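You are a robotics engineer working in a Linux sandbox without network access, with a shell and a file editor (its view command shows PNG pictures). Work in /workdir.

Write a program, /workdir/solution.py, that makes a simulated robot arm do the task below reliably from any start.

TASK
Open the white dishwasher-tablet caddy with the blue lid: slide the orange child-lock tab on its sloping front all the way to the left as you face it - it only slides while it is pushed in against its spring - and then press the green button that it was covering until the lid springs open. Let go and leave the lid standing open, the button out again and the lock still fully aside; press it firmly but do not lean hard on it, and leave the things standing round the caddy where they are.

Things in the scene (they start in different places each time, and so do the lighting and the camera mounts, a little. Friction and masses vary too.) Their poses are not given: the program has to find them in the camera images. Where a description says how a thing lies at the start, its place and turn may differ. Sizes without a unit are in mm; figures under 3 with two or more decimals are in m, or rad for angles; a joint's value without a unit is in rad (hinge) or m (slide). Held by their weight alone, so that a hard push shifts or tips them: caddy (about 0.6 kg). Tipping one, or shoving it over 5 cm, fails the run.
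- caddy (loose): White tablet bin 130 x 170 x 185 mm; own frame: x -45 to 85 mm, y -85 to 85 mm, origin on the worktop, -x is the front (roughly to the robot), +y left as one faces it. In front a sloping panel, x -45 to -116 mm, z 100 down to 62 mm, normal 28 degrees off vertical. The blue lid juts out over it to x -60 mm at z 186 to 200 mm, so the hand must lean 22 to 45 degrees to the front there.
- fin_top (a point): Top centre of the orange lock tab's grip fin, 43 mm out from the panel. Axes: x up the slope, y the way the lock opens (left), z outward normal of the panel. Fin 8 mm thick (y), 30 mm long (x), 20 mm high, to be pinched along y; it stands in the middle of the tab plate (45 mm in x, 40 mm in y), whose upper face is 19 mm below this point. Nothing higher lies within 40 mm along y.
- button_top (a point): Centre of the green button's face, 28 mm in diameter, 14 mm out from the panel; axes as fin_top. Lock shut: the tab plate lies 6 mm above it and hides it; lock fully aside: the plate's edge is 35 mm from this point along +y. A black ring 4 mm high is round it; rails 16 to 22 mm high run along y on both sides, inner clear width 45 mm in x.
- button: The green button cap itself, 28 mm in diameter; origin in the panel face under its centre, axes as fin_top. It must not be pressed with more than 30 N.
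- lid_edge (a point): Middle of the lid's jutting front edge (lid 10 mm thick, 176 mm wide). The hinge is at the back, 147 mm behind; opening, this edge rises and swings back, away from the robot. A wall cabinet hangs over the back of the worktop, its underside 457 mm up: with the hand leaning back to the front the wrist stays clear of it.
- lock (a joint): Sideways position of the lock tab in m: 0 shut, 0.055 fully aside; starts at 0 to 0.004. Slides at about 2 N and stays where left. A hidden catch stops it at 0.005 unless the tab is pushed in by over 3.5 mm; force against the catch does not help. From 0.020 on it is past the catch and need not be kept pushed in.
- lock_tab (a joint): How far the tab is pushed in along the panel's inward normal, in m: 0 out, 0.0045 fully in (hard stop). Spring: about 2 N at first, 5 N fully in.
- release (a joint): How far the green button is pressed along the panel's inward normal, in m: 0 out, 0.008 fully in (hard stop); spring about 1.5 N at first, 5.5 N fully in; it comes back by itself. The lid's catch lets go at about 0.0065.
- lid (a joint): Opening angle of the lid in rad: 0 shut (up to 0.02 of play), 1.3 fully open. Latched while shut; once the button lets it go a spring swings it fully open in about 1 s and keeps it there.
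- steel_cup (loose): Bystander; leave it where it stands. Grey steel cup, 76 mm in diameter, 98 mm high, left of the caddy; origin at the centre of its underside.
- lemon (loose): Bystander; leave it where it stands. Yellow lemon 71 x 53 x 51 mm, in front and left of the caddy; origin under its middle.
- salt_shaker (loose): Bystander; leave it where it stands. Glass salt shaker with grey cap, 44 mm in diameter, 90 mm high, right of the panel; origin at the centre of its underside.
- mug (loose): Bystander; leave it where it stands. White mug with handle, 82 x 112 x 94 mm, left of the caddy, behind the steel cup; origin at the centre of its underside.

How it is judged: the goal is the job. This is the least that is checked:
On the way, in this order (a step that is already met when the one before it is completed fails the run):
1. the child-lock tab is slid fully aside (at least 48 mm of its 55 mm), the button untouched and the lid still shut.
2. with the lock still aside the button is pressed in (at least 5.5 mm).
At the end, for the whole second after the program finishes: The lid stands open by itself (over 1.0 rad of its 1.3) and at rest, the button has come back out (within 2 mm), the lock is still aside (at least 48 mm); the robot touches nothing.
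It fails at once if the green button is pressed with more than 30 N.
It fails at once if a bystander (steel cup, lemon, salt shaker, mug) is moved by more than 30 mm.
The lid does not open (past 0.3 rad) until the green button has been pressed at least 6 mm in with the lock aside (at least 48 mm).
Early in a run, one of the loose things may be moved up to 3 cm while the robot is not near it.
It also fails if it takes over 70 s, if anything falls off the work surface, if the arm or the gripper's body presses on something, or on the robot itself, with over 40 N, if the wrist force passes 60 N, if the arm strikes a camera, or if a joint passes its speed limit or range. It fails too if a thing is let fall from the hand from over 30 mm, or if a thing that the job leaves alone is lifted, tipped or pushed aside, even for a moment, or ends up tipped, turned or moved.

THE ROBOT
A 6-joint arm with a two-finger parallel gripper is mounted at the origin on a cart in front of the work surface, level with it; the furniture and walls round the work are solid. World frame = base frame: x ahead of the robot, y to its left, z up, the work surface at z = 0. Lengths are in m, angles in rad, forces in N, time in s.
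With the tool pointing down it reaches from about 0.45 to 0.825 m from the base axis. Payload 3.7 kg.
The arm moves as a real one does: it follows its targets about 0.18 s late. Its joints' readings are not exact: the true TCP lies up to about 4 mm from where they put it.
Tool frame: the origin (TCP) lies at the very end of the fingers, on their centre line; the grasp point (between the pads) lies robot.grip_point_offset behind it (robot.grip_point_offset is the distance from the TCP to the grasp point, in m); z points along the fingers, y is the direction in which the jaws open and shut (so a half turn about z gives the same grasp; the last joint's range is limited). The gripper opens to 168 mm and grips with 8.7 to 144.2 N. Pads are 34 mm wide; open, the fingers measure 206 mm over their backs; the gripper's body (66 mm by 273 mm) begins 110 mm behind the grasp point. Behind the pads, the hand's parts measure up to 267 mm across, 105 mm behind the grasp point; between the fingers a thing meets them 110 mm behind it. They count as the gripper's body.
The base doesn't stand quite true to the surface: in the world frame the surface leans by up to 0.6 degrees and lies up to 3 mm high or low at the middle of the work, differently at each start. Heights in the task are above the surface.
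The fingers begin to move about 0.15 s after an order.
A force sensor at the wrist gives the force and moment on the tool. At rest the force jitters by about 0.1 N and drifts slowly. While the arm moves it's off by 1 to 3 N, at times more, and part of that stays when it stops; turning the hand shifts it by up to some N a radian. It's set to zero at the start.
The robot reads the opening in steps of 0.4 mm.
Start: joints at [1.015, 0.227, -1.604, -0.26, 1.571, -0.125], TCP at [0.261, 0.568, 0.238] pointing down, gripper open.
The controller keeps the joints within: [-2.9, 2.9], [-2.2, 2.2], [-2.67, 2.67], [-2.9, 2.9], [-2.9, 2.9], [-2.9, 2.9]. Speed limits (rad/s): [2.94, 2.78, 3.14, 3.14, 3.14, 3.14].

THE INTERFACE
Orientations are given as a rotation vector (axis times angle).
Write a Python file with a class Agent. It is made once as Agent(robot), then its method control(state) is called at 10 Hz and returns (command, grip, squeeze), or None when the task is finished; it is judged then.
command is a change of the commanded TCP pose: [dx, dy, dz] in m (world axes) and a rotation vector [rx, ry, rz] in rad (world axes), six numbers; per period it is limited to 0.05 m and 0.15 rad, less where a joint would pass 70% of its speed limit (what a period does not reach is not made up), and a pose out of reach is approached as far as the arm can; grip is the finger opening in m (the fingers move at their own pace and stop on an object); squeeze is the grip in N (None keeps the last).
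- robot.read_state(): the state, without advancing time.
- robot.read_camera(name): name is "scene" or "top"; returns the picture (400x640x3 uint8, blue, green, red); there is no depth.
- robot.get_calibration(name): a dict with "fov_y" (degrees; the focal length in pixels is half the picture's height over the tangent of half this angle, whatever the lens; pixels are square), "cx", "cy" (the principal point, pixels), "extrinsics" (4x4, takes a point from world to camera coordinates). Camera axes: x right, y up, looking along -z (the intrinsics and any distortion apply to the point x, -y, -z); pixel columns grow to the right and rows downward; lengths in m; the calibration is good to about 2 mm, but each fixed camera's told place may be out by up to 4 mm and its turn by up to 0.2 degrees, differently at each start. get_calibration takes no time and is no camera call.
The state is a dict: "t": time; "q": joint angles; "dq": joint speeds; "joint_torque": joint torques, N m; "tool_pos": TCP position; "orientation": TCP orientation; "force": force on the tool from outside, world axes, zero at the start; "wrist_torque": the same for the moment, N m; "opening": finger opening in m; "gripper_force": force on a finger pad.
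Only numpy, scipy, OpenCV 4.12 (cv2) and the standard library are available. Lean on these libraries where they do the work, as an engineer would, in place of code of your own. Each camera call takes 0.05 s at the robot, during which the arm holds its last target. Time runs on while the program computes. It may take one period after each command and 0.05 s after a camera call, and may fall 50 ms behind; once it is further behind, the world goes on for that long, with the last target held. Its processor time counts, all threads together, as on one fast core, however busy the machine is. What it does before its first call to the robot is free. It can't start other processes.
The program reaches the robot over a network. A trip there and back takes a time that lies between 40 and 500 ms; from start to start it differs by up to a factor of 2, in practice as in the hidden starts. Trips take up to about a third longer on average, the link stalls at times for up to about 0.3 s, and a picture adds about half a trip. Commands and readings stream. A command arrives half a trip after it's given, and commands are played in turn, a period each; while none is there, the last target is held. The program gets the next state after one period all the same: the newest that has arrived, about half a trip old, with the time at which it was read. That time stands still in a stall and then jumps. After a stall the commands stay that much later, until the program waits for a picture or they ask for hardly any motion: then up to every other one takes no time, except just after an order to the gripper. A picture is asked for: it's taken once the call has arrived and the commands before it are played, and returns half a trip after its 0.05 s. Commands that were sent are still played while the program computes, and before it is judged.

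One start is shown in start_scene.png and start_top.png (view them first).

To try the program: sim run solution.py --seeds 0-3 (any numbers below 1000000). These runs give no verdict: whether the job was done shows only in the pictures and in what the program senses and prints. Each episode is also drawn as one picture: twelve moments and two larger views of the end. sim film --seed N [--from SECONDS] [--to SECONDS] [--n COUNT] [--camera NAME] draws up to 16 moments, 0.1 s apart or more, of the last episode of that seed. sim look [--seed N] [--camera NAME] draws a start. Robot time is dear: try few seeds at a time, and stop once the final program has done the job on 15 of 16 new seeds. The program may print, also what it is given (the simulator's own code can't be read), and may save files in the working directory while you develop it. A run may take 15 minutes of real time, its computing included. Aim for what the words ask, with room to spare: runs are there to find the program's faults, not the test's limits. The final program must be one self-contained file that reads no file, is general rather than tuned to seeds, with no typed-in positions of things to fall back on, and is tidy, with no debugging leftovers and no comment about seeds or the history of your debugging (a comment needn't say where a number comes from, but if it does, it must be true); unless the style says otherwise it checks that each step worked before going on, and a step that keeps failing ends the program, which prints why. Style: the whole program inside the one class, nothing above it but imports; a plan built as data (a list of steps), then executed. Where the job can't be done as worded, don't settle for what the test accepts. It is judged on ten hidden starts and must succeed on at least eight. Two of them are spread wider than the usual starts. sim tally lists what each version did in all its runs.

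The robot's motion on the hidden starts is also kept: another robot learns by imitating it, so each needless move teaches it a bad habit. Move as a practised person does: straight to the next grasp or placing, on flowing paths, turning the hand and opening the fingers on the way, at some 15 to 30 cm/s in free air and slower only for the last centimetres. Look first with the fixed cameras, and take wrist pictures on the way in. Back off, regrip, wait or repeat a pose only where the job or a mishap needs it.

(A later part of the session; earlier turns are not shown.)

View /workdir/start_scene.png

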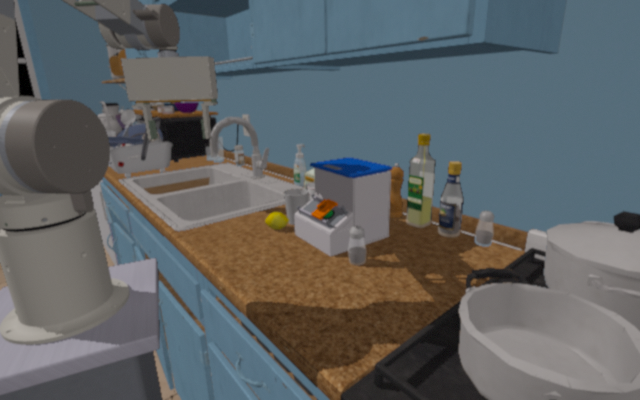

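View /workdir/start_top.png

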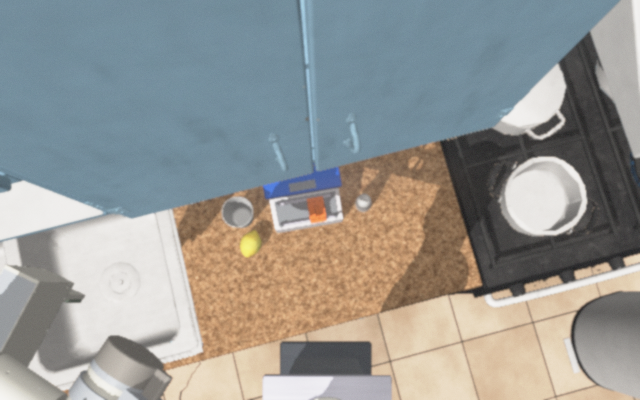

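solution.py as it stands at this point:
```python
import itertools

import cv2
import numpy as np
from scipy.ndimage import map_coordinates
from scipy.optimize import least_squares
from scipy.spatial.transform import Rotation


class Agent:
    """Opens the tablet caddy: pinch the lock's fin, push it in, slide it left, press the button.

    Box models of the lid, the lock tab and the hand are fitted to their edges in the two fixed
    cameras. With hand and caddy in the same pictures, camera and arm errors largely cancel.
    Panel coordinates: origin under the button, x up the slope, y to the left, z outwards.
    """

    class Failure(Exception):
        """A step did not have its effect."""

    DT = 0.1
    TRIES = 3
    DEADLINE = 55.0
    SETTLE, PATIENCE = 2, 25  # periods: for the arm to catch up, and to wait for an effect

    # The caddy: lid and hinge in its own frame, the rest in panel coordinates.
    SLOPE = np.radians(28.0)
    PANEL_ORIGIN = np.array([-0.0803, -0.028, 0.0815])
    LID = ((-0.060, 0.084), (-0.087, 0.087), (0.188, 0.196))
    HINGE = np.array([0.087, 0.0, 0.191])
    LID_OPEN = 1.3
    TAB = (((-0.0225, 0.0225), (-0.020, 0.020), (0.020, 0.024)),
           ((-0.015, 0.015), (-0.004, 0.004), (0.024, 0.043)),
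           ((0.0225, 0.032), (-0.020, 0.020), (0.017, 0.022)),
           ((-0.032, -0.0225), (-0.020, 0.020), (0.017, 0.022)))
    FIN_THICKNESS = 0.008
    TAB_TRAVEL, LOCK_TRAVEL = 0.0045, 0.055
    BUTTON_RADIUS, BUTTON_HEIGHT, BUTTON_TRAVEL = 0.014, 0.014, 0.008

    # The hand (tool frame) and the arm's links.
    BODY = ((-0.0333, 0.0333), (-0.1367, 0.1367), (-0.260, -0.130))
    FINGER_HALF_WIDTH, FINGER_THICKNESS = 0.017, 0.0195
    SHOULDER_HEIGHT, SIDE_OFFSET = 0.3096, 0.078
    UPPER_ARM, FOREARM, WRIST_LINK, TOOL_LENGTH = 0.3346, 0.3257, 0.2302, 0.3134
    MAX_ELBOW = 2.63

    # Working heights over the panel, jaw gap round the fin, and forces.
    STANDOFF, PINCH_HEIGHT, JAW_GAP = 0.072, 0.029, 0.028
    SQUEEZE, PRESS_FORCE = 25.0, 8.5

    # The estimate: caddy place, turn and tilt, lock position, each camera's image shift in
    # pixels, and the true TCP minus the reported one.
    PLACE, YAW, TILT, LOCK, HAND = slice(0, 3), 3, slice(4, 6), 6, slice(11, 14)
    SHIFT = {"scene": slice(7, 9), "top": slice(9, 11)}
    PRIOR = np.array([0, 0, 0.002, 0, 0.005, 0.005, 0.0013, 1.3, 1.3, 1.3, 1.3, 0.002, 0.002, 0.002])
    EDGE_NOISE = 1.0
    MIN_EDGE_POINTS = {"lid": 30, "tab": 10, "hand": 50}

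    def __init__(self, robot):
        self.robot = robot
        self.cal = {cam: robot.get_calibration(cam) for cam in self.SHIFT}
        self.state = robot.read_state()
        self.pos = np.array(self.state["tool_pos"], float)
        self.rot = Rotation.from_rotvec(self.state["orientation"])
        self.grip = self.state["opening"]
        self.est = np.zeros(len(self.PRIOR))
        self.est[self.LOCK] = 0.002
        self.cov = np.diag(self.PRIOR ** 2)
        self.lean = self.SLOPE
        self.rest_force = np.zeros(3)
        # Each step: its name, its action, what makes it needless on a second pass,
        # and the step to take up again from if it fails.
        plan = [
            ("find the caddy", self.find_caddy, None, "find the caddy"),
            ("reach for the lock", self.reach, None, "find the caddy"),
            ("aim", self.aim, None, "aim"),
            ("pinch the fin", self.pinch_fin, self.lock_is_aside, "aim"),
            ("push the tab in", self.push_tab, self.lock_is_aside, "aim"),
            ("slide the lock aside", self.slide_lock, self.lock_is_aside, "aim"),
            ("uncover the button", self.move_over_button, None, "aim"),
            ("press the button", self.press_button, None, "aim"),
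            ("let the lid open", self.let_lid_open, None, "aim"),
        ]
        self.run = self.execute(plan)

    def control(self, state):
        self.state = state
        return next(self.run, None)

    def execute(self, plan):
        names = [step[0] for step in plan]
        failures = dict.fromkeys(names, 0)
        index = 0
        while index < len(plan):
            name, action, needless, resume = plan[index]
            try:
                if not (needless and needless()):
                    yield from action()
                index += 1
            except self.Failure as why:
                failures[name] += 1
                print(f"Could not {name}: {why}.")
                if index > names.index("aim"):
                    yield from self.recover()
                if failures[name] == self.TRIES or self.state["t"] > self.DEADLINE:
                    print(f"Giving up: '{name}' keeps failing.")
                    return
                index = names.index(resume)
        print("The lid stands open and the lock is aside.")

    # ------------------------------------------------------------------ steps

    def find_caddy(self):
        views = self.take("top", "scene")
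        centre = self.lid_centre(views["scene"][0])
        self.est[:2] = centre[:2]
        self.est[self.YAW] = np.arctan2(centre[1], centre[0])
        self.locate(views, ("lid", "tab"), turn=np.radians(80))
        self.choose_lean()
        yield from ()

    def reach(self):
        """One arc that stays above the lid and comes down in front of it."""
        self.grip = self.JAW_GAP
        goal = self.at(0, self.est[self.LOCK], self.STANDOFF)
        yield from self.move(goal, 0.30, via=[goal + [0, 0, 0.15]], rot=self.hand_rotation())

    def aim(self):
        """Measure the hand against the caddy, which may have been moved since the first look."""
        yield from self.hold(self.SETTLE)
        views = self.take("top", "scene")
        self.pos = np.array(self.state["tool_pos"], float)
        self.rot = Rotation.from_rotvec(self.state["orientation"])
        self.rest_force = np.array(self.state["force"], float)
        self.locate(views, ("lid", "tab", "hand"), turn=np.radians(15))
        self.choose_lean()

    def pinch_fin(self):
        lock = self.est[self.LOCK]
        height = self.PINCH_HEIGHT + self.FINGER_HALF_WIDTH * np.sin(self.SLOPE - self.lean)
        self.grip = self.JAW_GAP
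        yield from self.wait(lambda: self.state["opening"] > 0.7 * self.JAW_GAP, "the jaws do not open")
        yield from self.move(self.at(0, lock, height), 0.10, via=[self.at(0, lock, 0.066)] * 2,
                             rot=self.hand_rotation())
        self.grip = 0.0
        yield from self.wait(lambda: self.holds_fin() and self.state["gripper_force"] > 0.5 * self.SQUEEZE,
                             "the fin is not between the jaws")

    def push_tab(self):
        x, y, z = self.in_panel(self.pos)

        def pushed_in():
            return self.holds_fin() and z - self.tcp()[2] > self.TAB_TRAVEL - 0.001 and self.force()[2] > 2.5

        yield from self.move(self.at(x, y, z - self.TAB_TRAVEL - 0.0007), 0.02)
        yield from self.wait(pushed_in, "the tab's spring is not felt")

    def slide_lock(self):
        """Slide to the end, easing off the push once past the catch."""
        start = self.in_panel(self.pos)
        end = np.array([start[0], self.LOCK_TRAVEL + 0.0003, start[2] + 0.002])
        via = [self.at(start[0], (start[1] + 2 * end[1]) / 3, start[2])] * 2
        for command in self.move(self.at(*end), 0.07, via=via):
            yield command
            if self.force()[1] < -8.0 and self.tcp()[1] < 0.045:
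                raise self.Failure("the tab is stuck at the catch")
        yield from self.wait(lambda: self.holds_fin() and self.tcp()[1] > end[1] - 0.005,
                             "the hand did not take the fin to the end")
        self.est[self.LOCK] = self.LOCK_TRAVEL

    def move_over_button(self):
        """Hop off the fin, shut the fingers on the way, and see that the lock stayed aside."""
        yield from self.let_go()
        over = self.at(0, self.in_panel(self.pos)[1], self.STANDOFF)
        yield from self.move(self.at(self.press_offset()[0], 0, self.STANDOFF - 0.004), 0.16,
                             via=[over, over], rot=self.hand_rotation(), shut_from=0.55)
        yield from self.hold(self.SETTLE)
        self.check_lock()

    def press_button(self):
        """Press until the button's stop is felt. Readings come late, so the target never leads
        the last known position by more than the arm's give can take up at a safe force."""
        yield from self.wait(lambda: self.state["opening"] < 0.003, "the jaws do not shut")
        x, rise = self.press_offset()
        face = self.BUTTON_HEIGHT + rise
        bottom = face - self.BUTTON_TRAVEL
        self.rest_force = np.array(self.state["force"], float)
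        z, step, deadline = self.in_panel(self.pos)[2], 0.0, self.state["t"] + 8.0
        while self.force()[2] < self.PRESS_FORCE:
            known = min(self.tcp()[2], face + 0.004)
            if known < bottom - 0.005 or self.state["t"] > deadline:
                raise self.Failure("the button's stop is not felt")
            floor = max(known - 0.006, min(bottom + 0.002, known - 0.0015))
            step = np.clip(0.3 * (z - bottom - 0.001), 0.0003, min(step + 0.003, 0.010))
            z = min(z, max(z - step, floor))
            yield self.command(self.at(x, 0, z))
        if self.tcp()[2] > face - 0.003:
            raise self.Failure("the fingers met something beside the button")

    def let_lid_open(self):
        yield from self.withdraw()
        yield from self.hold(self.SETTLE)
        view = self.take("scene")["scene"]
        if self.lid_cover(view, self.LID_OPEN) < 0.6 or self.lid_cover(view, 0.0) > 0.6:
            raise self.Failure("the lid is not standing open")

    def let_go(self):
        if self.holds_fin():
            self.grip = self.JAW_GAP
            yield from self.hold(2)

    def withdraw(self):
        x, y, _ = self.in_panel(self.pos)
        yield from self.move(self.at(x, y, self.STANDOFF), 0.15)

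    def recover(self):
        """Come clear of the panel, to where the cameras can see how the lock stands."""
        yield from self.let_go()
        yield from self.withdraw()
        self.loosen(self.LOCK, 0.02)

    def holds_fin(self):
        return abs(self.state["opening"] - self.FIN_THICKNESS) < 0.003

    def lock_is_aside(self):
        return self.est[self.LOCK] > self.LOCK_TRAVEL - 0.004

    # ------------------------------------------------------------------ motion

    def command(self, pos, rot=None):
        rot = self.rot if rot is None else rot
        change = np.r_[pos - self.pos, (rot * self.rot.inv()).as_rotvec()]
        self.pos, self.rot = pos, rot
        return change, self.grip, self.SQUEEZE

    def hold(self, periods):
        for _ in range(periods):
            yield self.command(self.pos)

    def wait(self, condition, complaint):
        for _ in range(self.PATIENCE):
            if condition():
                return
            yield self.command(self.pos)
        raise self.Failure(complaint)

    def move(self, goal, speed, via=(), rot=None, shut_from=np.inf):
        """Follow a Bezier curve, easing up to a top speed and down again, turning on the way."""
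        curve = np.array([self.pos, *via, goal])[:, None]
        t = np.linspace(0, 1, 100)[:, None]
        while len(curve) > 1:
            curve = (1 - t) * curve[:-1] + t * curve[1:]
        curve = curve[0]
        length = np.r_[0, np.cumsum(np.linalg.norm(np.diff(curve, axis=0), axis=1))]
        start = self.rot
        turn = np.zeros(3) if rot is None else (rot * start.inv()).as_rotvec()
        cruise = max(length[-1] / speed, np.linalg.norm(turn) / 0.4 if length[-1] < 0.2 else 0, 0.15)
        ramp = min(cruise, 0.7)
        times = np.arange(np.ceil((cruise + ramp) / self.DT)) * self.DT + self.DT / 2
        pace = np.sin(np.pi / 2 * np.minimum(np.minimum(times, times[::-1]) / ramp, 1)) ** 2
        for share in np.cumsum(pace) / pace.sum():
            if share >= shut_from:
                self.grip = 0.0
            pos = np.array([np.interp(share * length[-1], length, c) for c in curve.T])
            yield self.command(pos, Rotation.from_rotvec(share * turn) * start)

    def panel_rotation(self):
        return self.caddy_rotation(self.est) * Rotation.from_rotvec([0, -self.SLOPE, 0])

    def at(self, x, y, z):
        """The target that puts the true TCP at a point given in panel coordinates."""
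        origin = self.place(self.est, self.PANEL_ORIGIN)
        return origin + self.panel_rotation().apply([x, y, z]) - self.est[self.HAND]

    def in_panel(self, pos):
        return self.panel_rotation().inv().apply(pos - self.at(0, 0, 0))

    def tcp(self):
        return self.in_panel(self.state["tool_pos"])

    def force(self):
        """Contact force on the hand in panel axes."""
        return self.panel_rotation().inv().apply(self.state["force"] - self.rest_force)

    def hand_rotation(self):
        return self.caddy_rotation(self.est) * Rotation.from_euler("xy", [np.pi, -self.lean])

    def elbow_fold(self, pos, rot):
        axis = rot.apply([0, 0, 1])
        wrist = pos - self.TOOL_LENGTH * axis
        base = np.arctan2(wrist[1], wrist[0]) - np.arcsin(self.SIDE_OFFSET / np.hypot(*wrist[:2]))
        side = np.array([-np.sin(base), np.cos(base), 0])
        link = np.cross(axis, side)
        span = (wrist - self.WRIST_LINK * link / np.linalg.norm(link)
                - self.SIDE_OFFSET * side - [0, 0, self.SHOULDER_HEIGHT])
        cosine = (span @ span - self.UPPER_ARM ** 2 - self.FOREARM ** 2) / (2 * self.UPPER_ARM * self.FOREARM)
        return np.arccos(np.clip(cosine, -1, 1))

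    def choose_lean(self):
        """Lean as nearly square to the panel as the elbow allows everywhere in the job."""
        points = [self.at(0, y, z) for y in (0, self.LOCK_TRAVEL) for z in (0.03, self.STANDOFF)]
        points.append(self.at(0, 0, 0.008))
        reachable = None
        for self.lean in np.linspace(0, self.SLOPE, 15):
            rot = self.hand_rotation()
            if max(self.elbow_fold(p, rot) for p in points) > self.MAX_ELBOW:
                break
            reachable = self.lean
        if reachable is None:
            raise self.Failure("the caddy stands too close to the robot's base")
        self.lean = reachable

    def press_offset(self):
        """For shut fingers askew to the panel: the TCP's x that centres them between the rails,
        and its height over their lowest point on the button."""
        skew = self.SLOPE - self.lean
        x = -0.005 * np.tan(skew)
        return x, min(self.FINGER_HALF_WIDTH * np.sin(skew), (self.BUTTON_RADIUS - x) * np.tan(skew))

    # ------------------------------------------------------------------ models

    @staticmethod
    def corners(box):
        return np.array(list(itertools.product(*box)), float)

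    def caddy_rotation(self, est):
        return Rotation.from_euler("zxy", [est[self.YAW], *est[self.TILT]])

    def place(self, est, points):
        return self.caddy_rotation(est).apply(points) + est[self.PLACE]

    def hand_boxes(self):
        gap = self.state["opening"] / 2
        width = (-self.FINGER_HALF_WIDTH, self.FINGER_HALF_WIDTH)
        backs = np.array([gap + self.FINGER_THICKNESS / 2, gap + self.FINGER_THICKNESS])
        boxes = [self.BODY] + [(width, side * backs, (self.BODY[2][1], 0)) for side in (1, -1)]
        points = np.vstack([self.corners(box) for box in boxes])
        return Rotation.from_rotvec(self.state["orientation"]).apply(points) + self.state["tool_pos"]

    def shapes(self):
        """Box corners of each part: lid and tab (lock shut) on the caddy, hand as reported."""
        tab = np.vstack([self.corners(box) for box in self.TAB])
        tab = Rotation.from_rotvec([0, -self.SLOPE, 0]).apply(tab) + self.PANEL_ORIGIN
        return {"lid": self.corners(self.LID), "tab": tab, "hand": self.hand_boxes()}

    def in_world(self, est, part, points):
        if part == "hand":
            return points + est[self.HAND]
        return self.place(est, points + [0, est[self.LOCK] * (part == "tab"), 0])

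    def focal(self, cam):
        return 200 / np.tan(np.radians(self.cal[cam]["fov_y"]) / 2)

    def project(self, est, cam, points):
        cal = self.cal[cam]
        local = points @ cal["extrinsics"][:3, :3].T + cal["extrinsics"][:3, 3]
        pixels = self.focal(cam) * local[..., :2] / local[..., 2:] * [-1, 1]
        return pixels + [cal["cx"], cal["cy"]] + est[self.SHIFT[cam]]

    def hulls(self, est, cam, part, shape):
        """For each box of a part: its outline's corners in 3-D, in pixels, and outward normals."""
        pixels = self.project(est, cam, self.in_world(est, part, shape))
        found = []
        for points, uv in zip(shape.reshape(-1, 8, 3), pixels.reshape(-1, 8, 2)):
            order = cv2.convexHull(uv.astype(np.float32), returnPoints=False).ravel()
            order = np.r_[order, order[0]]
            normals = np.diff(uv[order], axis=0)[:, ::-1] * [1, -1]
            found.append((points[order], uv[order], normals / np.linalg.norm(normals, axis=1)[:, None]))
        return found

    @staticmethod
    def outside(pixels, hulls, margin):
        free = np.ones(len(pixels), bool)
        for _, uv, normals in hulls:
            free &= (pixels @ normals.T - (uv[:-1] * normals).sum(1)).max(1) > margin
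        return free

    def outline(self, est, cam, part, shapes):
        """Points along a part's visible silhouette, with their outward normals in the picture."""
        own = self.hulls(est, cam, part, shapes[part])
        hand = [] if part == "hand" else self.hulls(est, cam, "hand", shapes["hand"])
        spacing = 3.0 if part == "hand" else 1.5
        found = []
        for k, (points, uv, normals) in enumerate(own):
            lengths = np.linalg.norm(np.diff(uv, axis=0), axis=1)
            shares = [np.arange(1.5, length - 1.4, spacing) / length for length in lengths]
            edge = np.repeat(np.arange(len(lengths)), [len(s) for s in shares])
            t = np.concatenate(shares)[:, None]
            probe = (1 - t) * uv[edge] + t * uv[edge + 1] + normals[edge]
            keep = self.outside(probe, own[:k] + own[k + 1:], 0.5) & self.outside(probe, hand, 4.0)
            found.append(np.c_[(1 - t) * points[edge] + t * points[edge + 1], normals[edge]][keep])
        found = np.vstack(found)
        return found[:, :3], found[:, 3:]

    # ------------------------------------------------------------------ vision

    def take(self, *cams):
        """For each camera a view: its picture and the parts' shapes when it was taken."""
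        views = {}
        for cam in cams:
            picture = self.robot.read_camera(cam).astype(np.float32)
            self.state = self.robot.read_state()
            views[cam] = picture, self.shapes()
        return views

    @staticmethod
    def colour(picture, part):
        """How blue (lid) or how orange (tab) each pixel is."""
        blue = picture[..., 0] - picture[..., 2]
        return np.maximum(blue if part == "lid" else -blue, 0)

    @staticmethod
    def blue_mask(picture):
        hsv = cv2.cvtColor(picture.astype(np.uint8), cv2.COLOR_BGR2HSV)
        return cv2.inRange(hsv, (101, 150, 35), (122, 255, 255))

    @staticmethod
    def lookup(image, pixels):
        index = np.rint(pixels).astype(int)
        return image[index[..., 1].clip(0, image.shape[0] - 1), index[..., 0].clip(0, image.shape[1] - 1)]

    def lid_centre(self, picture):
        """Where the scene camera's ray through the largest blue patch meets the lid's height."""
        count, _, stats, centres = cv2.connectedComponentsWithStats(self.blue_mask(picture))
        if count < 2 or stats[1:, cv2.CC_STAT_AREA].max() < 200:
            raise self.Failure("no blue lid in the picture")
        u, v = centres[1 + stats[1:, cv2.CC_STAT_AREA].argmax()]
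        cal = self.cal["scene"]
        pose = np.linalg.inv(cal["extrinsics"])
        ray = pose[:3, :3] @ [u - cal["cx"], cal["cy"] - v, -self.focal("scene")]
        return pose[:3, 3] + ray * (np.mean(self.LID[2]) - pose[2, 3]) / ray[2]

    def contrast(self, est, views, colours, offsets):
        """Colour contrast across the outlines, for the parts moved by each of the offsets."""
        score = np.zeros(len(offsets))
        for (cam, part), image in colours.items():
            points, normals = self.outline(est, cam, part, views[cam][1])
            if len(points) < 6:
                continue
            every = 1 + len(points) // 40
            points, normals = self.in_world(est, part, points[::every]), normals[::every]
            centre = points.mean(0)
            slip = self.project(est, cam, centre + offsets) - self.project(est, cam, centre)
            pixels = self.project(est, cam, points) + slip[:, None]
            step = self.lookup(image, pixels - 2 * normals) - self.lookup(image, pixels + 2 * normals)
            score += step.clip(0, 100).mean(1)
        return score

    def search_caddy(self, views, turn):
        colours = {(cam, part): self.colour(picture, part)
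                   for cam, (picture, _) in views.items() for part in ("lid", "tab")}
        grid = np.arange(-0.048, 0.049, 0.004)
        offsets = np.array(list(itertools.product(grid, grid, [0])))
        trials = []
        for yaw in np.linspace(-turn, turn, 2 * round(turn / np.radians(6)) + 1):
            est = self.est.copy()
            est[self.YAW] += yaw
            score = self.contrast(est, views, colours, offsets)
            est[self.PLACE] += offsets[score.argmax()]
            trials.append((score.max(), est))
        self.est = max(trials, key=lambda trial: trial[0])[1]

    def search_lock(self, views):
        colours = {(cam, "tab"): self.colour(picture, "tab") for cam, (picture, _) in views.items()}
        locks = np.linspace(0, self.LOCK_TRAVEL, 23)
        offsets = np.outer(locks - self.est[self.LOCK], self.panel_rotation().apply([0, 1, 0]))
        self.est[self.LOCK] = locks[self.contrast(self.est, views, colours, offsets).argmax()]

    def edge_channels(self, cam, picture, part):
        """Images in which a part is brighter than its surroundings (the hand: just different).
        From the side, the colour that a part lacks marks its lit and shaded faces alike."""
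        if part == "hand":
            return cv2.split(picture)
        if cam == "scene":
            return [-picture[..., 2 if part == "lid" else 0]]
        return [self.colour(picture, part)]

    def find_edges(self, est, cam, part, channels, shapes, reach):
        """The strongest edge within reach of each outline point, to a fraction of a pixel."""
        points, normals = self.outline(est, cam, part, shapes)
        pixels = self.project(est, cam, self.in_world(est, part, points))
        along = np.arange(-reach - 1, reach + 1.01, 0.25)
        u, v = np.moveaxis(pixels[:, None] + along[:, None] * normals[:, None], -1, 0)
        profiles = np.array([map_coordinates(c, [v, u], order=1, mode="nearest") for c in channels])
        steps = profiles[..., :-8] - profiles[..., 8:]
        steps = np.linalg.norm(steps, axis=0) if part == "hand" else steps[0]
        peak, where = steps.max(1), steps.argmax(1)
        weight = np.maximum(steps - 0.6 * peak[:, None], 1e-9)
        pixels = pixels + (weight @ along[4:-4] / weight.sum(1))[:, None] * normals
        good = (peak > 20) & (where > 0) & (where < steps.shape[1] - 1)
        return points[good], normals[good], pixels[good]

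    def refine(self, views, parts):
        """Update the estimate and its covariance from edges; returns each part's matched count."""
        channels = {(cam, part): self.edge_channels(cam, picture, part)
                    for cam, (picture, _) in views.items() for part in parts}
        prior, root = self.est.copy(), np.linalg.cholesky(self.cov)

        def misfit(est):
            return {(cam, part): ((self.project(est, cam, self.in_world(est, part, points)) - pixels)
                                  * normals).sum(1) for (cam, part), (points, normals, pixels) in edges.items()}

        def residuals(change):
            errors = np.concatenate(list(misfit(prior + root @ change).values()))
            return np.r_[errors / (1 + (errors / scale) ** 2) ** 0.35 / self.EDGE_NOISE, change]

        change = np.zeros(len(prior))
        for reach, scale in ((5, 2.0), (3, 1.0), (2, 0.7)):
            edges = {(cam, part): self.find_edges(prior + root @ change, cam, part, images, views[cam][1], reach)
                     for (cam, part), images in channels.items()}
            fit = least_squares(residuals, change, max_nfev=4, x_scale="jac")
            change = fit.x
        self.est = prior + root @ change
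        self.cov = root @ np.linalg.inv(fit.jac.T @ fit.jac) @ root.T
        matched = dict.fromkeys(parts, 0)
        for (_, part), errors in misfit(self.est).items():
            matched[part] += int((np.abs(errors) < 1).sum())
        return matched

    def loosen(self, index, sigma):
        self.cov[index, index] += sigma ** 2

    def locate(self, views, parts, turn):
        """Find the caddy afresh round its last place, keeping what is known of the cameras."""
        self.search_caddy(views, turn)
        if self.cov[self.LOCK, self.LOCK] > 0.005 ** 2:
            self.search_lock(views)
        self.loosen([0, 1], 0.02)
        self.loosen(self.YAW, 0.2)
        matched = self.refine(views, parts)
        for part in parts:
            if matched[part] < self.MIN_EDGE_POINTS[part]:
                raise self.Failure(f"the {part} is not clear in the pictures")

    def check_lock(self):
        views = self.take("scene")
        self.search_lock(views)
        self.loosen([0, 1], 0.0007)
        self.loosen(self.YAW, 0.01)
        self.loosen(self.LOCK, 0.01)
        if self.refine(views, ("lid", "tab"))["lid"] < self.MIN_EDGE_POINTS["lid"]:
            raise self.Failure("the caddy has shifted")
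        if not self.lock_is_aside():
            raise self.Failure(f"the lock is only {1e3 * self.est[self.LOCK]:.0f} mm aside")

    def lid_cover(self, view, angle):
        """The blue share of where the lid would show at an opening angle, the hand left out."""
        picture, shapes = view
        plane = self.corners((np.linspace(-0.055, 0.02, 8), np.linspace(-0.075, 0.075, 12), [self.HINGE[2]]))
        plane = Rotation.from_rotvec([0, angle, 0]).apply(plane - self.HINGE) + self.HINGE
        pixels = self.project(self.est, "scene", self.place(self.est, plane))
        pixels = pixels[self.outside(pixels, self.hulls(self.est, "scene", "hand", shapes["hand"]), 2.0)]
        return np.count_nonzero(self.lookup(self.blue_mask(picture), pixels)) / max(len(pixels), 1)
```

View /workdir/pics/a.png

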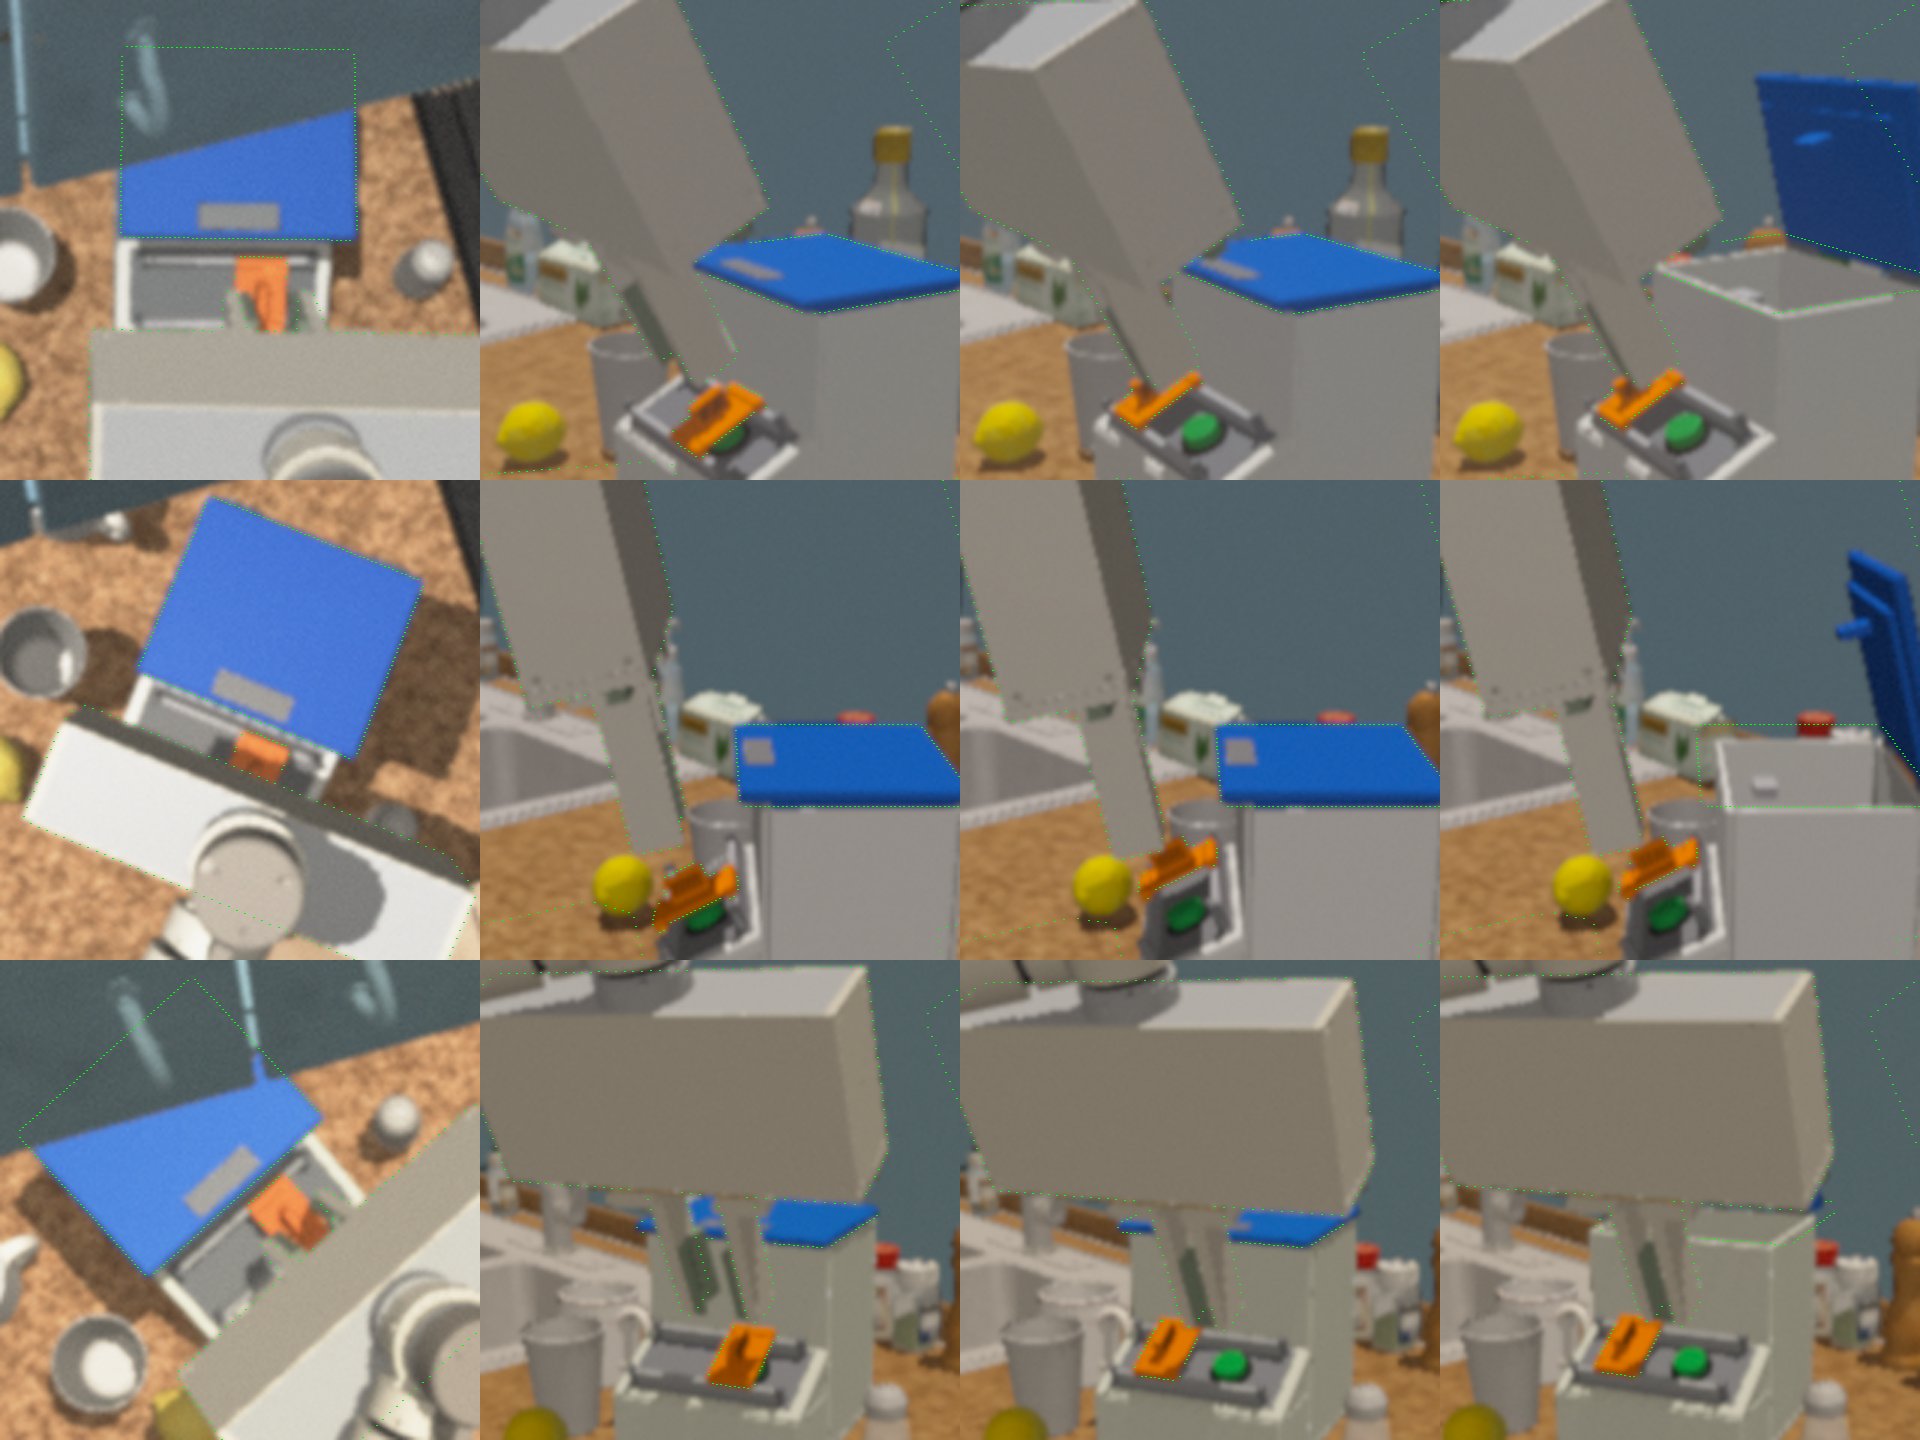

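```bash
cd /workdir; python3 - <<'E'
s=open('solution.py').read()
a=s.index("    def push_tab");b=s.index("    def slide_lock")
s=s[:a]+'''    def push_tab(self):
        """The pinched tab moves with the hand, so its travel counts from where it was gripped."""
        gripped_at = self.tcp()[2]
        normal = self.panel_rotation().apply([0, 0, 1])

        def pushed_in():
            depth = gripped_at - self.tcp()[2]
            return self.holds_fin() and depth > self.TAB_TRAVEL - 0.0008 and self.force()[2] > 2.5

        yield from self.move(self.pos - self.TAB_TRAVEL * normal, 0.02)
        yield from self.wait(pushed_in, "the tab's spring is not felt", creep=-0.00006 * normal)

'''+s[b:]
s=s.replace('''complaint):
        for _ in range(self.PATIENCE):
            if condition():
                return
            yield self.command(self.pos)''','''complaint, creep=0.0):
        for _ in range(self.PATIENCE):
            if condition():
                return
            yield self.command(self.pos + creep)''')
a=s.index("    def let_lid_open");b=s.index("    def let_go")
s=s[:a]+'''    def let_lid_open(self):
        """Come off the button, far enough up for the scene camera to see past the hand."""
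        x, y, _ = self.in_panel(self.pos)
        clear = self.at(x, y, self.STANDOFF)
        for lift in np.arange(0, 0.11, 0.02):
            goal = clear + [0, 0, lift]
            if len(self.lid_pixels(self.LID_OPEN, self.hand_boxes() + goal - self.state["tool_pos"])) >= 30:
                break
        yield from self.move(goal, 0.16, via=[clear] * 2)
        yield from self.hold(self.SETTLE)
        self.last_view = self.take("scene")["scene"]
        if self.lid_cover(self.last_view, 0.0) > 0.5:
            raise self.Failure("it is still shut")

    def see_lid_open(self):
        if self.lid_cover(self.last_view, self.LID_OPEN) < 0.6:
            yield from self.hold(5)
            if self.lid_cover(self.take("scene")["scene"], self.LID_OPEN) < 0.6:
                raise self.Failure("it has not swung all the way up")

'''+s[b:]
s=s.replace('''    def withdraw(self):
        x, y, _ = self.in_panel(self.pos)
        yield from self.move(self.at(x, y, self.STANDOFF), 0.15)

''','').replace('''        yield from self.withdraw()
''','''        x, y, z = self.in_panel(self.pos)
        if z < self.STANDOFF - 0.005:
            yield from self.move(self.at(x, y, self.STANDOFF), 0.15)
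''')
s=s.replace('''self.let_lid_open, None, "aim"),
''','''self.let_lid_open, None, "aim"),
            ("see the lid open", self.see_lid_open, None, "see the lid open"),
''').replace("        self.rest_force = np.zeros(3)\n","        self.rest_force = np.zeros(3)\n        self.last_view = None\n")
a=s.index("    def lid_cover")
s=s[:a]+'''    def lid_pixels(self, angle, hand):
        """Where a grid of points on the lid, opened by an angle, shows past the hand."""
        grid = self.corners((np.linspace(-0.055, 0.055, 10), np.linspace(-0.075, 0.075, 12), [self.HINGE[2]]))
        grid = Rotation.from_rotvec([0, angle, 0]).apply(grid - self.HINGE) + self.HINGE
        pixels = self.project(self.est, "scene", self.place(self.est, grid))
        return pixels[self.outside(pixels, self.hulls(self.est, "scene", "hand", hand), 3.0)]

    def lid_cover(self, view, angle):
        """The blue share of the place where the lid would show at an opening angle."""
        picture, shapes = view
        pixels = self.lid_pixels(angle, shapes["hand"])
        return np.count_nonzero(self.lookup(self.blue_mask(picture), pixels)) / max(len(pixels), 1)
'''
s=s.replace('"lid": 30, "tab": 10','"lid": 40, "tab": 12').replace('''["lid"] < self.MIN_EDGE_POINTS["lid"]:
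            raise self.Failure("the caddy has shifted")''','''["tab"] < self.MIN_EDGE_POINTS["tab"] // 2:
            raise self.Failure("the tab is not seen where it should be")''')
open('solution.py','w').write(s)
E
cat > dev/rail.py <<'E'

B2=Agent
class Agent(B2):
    def press_button(s):
        x,rise=s.press_offset();sk=s.SLOPE-s.lean;z=.009+.017*np.sin(sk);y=-.039
        yield from s.move(s.at(x,y,z+.014),.08,via=[s.at(x,y,.06)]*2)
        yield from s.move(s.at(x,y,z),.015);yield from s.hold(6)
        for sg in(1,-1):
            f0=s.state['force'].copy();s.rest_force=f0;xx=x;T=[]
            while abs(xx-x)<.011 and -sg*s.force()[0]<2.5:
                xx+=sg*.0003;yield s.command(s.at(xx,y,z));T.append((s.tcp()[0]*1e3,s.force()[0]))
            print('rail',sg,'x0 %.1f'%(x*1e3),' '.join('%.1f:%.1f'%t for t in T[-9:]))
            yield from s.move(s.at(x,y,z),.01);yield from s.hold(5)
        yield from s.move(s.at(x,0,.05),.08,via=[s.at(x,y,.06)]*2);yield from s.hold(5)
        yield from super().press_button()
E
cat solution.py dev/wrap.py dev/rail.py > dev/dbg.py; sim run dev/dbg.py --seeds 0-2 | grep -v "^      [psl].* n "
```

```text
seed 0: ran (32.45 s, 0.28 s of it while the program computed)
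  peaks (forces smoothed over 0.04 s; joint_speed as a share of its limit): {'wrist_N': 14.02, 'joint_speed': 0.36}
  printed:
    0.6 648.9 -124.3 1.0 -0.5 0.4 0.4 1.0 0.3 -1.5 0.3 0.5 0.0 0.0 0.0 {'lid': 226, 'tab': 79} 0.05s
    5.2 644.5 -124.0 -0.7 -0.6 0.3 0.6 1.1 1.4 -2.5 0.5 -1.4 0.7 1.5 1.3 {'lid': 202, 'tab': 47, 'hand': 202} 0.06s
    11.2 645.2 -124.4 -0.7 -0.4 0.3 0.6 57.6 1.5 -2.5 0.5 -1.4 0.7 1.4 1.3 {'lid': 103, 'tab': 23} 0.02s
    rail 1 x0 -0.0 7.2:-1.2 7.3:-1.1 7.5:-1.5 7.8:-0.9 8.1:-1.2 8.7:-1.1 9.0:-1.2 9.4:-1.3 9.6:-1.5
    rail -1 x0 -0.0 -1.3:-0.1 -1.6:-0.1 -1.7:-0.3 -1.7:-0.3 -2.5:0.6 -2.5:0.9 -2.7:1.2 -2.8:1.7 -3.0:2.5
    cover 0.0 0.0
    cover 1.3 1.0
    The lid stands open and the lock is aside.
    log 6 lean 28 q3 -2.559
      lowest vs predicted stop -0.4 at 13.9 N
seed 1: ran (31.46 s, 0.3 s of it while the program computed)
  peaks (forces smoothed over 0.04 s; joint_speed as a share of its limit): {'wrist_N': 16.21, 'joint_speed': 0.27}
  printed:
    0.4 580.1 97.7 0.1 41.4 -0.2 0.2 3.2 1.2 0.0 -0.1 1.5 0.0 0.0 0.0 {'lid': 208, 'tab': 77} 0.05s
    4.3 579.3 95.2 -0.1 41.5 -0.3 0.2 3.4 1.3 -0.3 -1.1 1.1 0.6 2.7 1.2 {'lid': 130, 'tab': 42, 'hand': 214} 0.06s
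    9.8 579.6 95.5 -0.0 41.5 -0.3 0.2 53.0 1.3 -0.3 -1.0 1.2 0.6 2.8 1.2 {'lid': 31, 'tab': 27} 0.03s
    rail 1 x0 -0.3 6.8:-1.7 7.1:-1.7 7.5:-1.9 7.9:-1.6 8.3:-1.9 8.6:-1.6 8.9:-1.7 9.3:-2.0 9.6:-1.6
    rail -1 x0 -0.3 -1.6:0.2 -1.9:0.3 -2.2:-0.0 -2.5:0.1 -2.7:0.0 -3.0:-0.1 -3.1:1.0 -3.3:1.7 -3.4:2.5
    cover 0.0 0.0
    cover 1.3 0.97
    The lid stands open and the lock is aside.
    log 5 lean 24 q3 -2.630
      lowest vs predicted stop -3.1 at 15.6 N
seed 2: ran (31.18 s, 0.28 s of it while the program computed)
  peaks (forces smoothed over 0.04 s; joint_speed as a share of its limit): {'wrist_N': 17.56, 'joint_speed': 0.33}
  printed:
    0.5 536.2 -138.3 -2.3 -24.2 0.6 0.0 1.5 -1.5 -0.3 -0.5 -1.7 0.0 0.0 0.0 {'lid': 301, 'tab': 82} 0.05s
    4.5 534.8 -137.7 -2.6 -24.2 0.7 0.1 1.4 -0.8 -0.5 -0.4 -2.3 -0.2 1.1 1.1 {'lid': 301, 'tab': 52, 'hand': 195} 0.07s
    10.2 535.0 -137.9 -2.6 -24.1 0.7 0.1 56.9 -0.8 -0.5 -0.5 -2.3 -0.2 1.0 1.1 {'lid': 124, 'tab': 25} 0.03s
    rail 1 x0 -1.4 5.8:-1.7 6.1:-1.8 6.2:-2.0 6.7:-1.9 6.9:-2.0 7.2:-1.7 7.5:-1.6 7.9:-1.9 8.2:-1.8
    rail -1 x0 -1.4 -2.0:0.1 -2.3:0.2 -2.6:-0.1 -2.9:0.1 -3.2:0.3 -3.4:0.8 -3.5:1.2 -3.8:1.9 -4.0:2.7
    cover 0.0 0.0
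    cover 1.3 0.98
    The lid stands open and the lock is aside.
    log 4 lean 12 q3 -2.647
      lowest vs predicted stop -3.2 at 17.6 N
seed 0 drawn, picture: /workdir/pics/film_21_0.png
seed 1 drawn, picture: /workdir/pics/film_21_1.png
seed 2 drawn, picture: /workdir/pics/film_21_2.png
3 run
```

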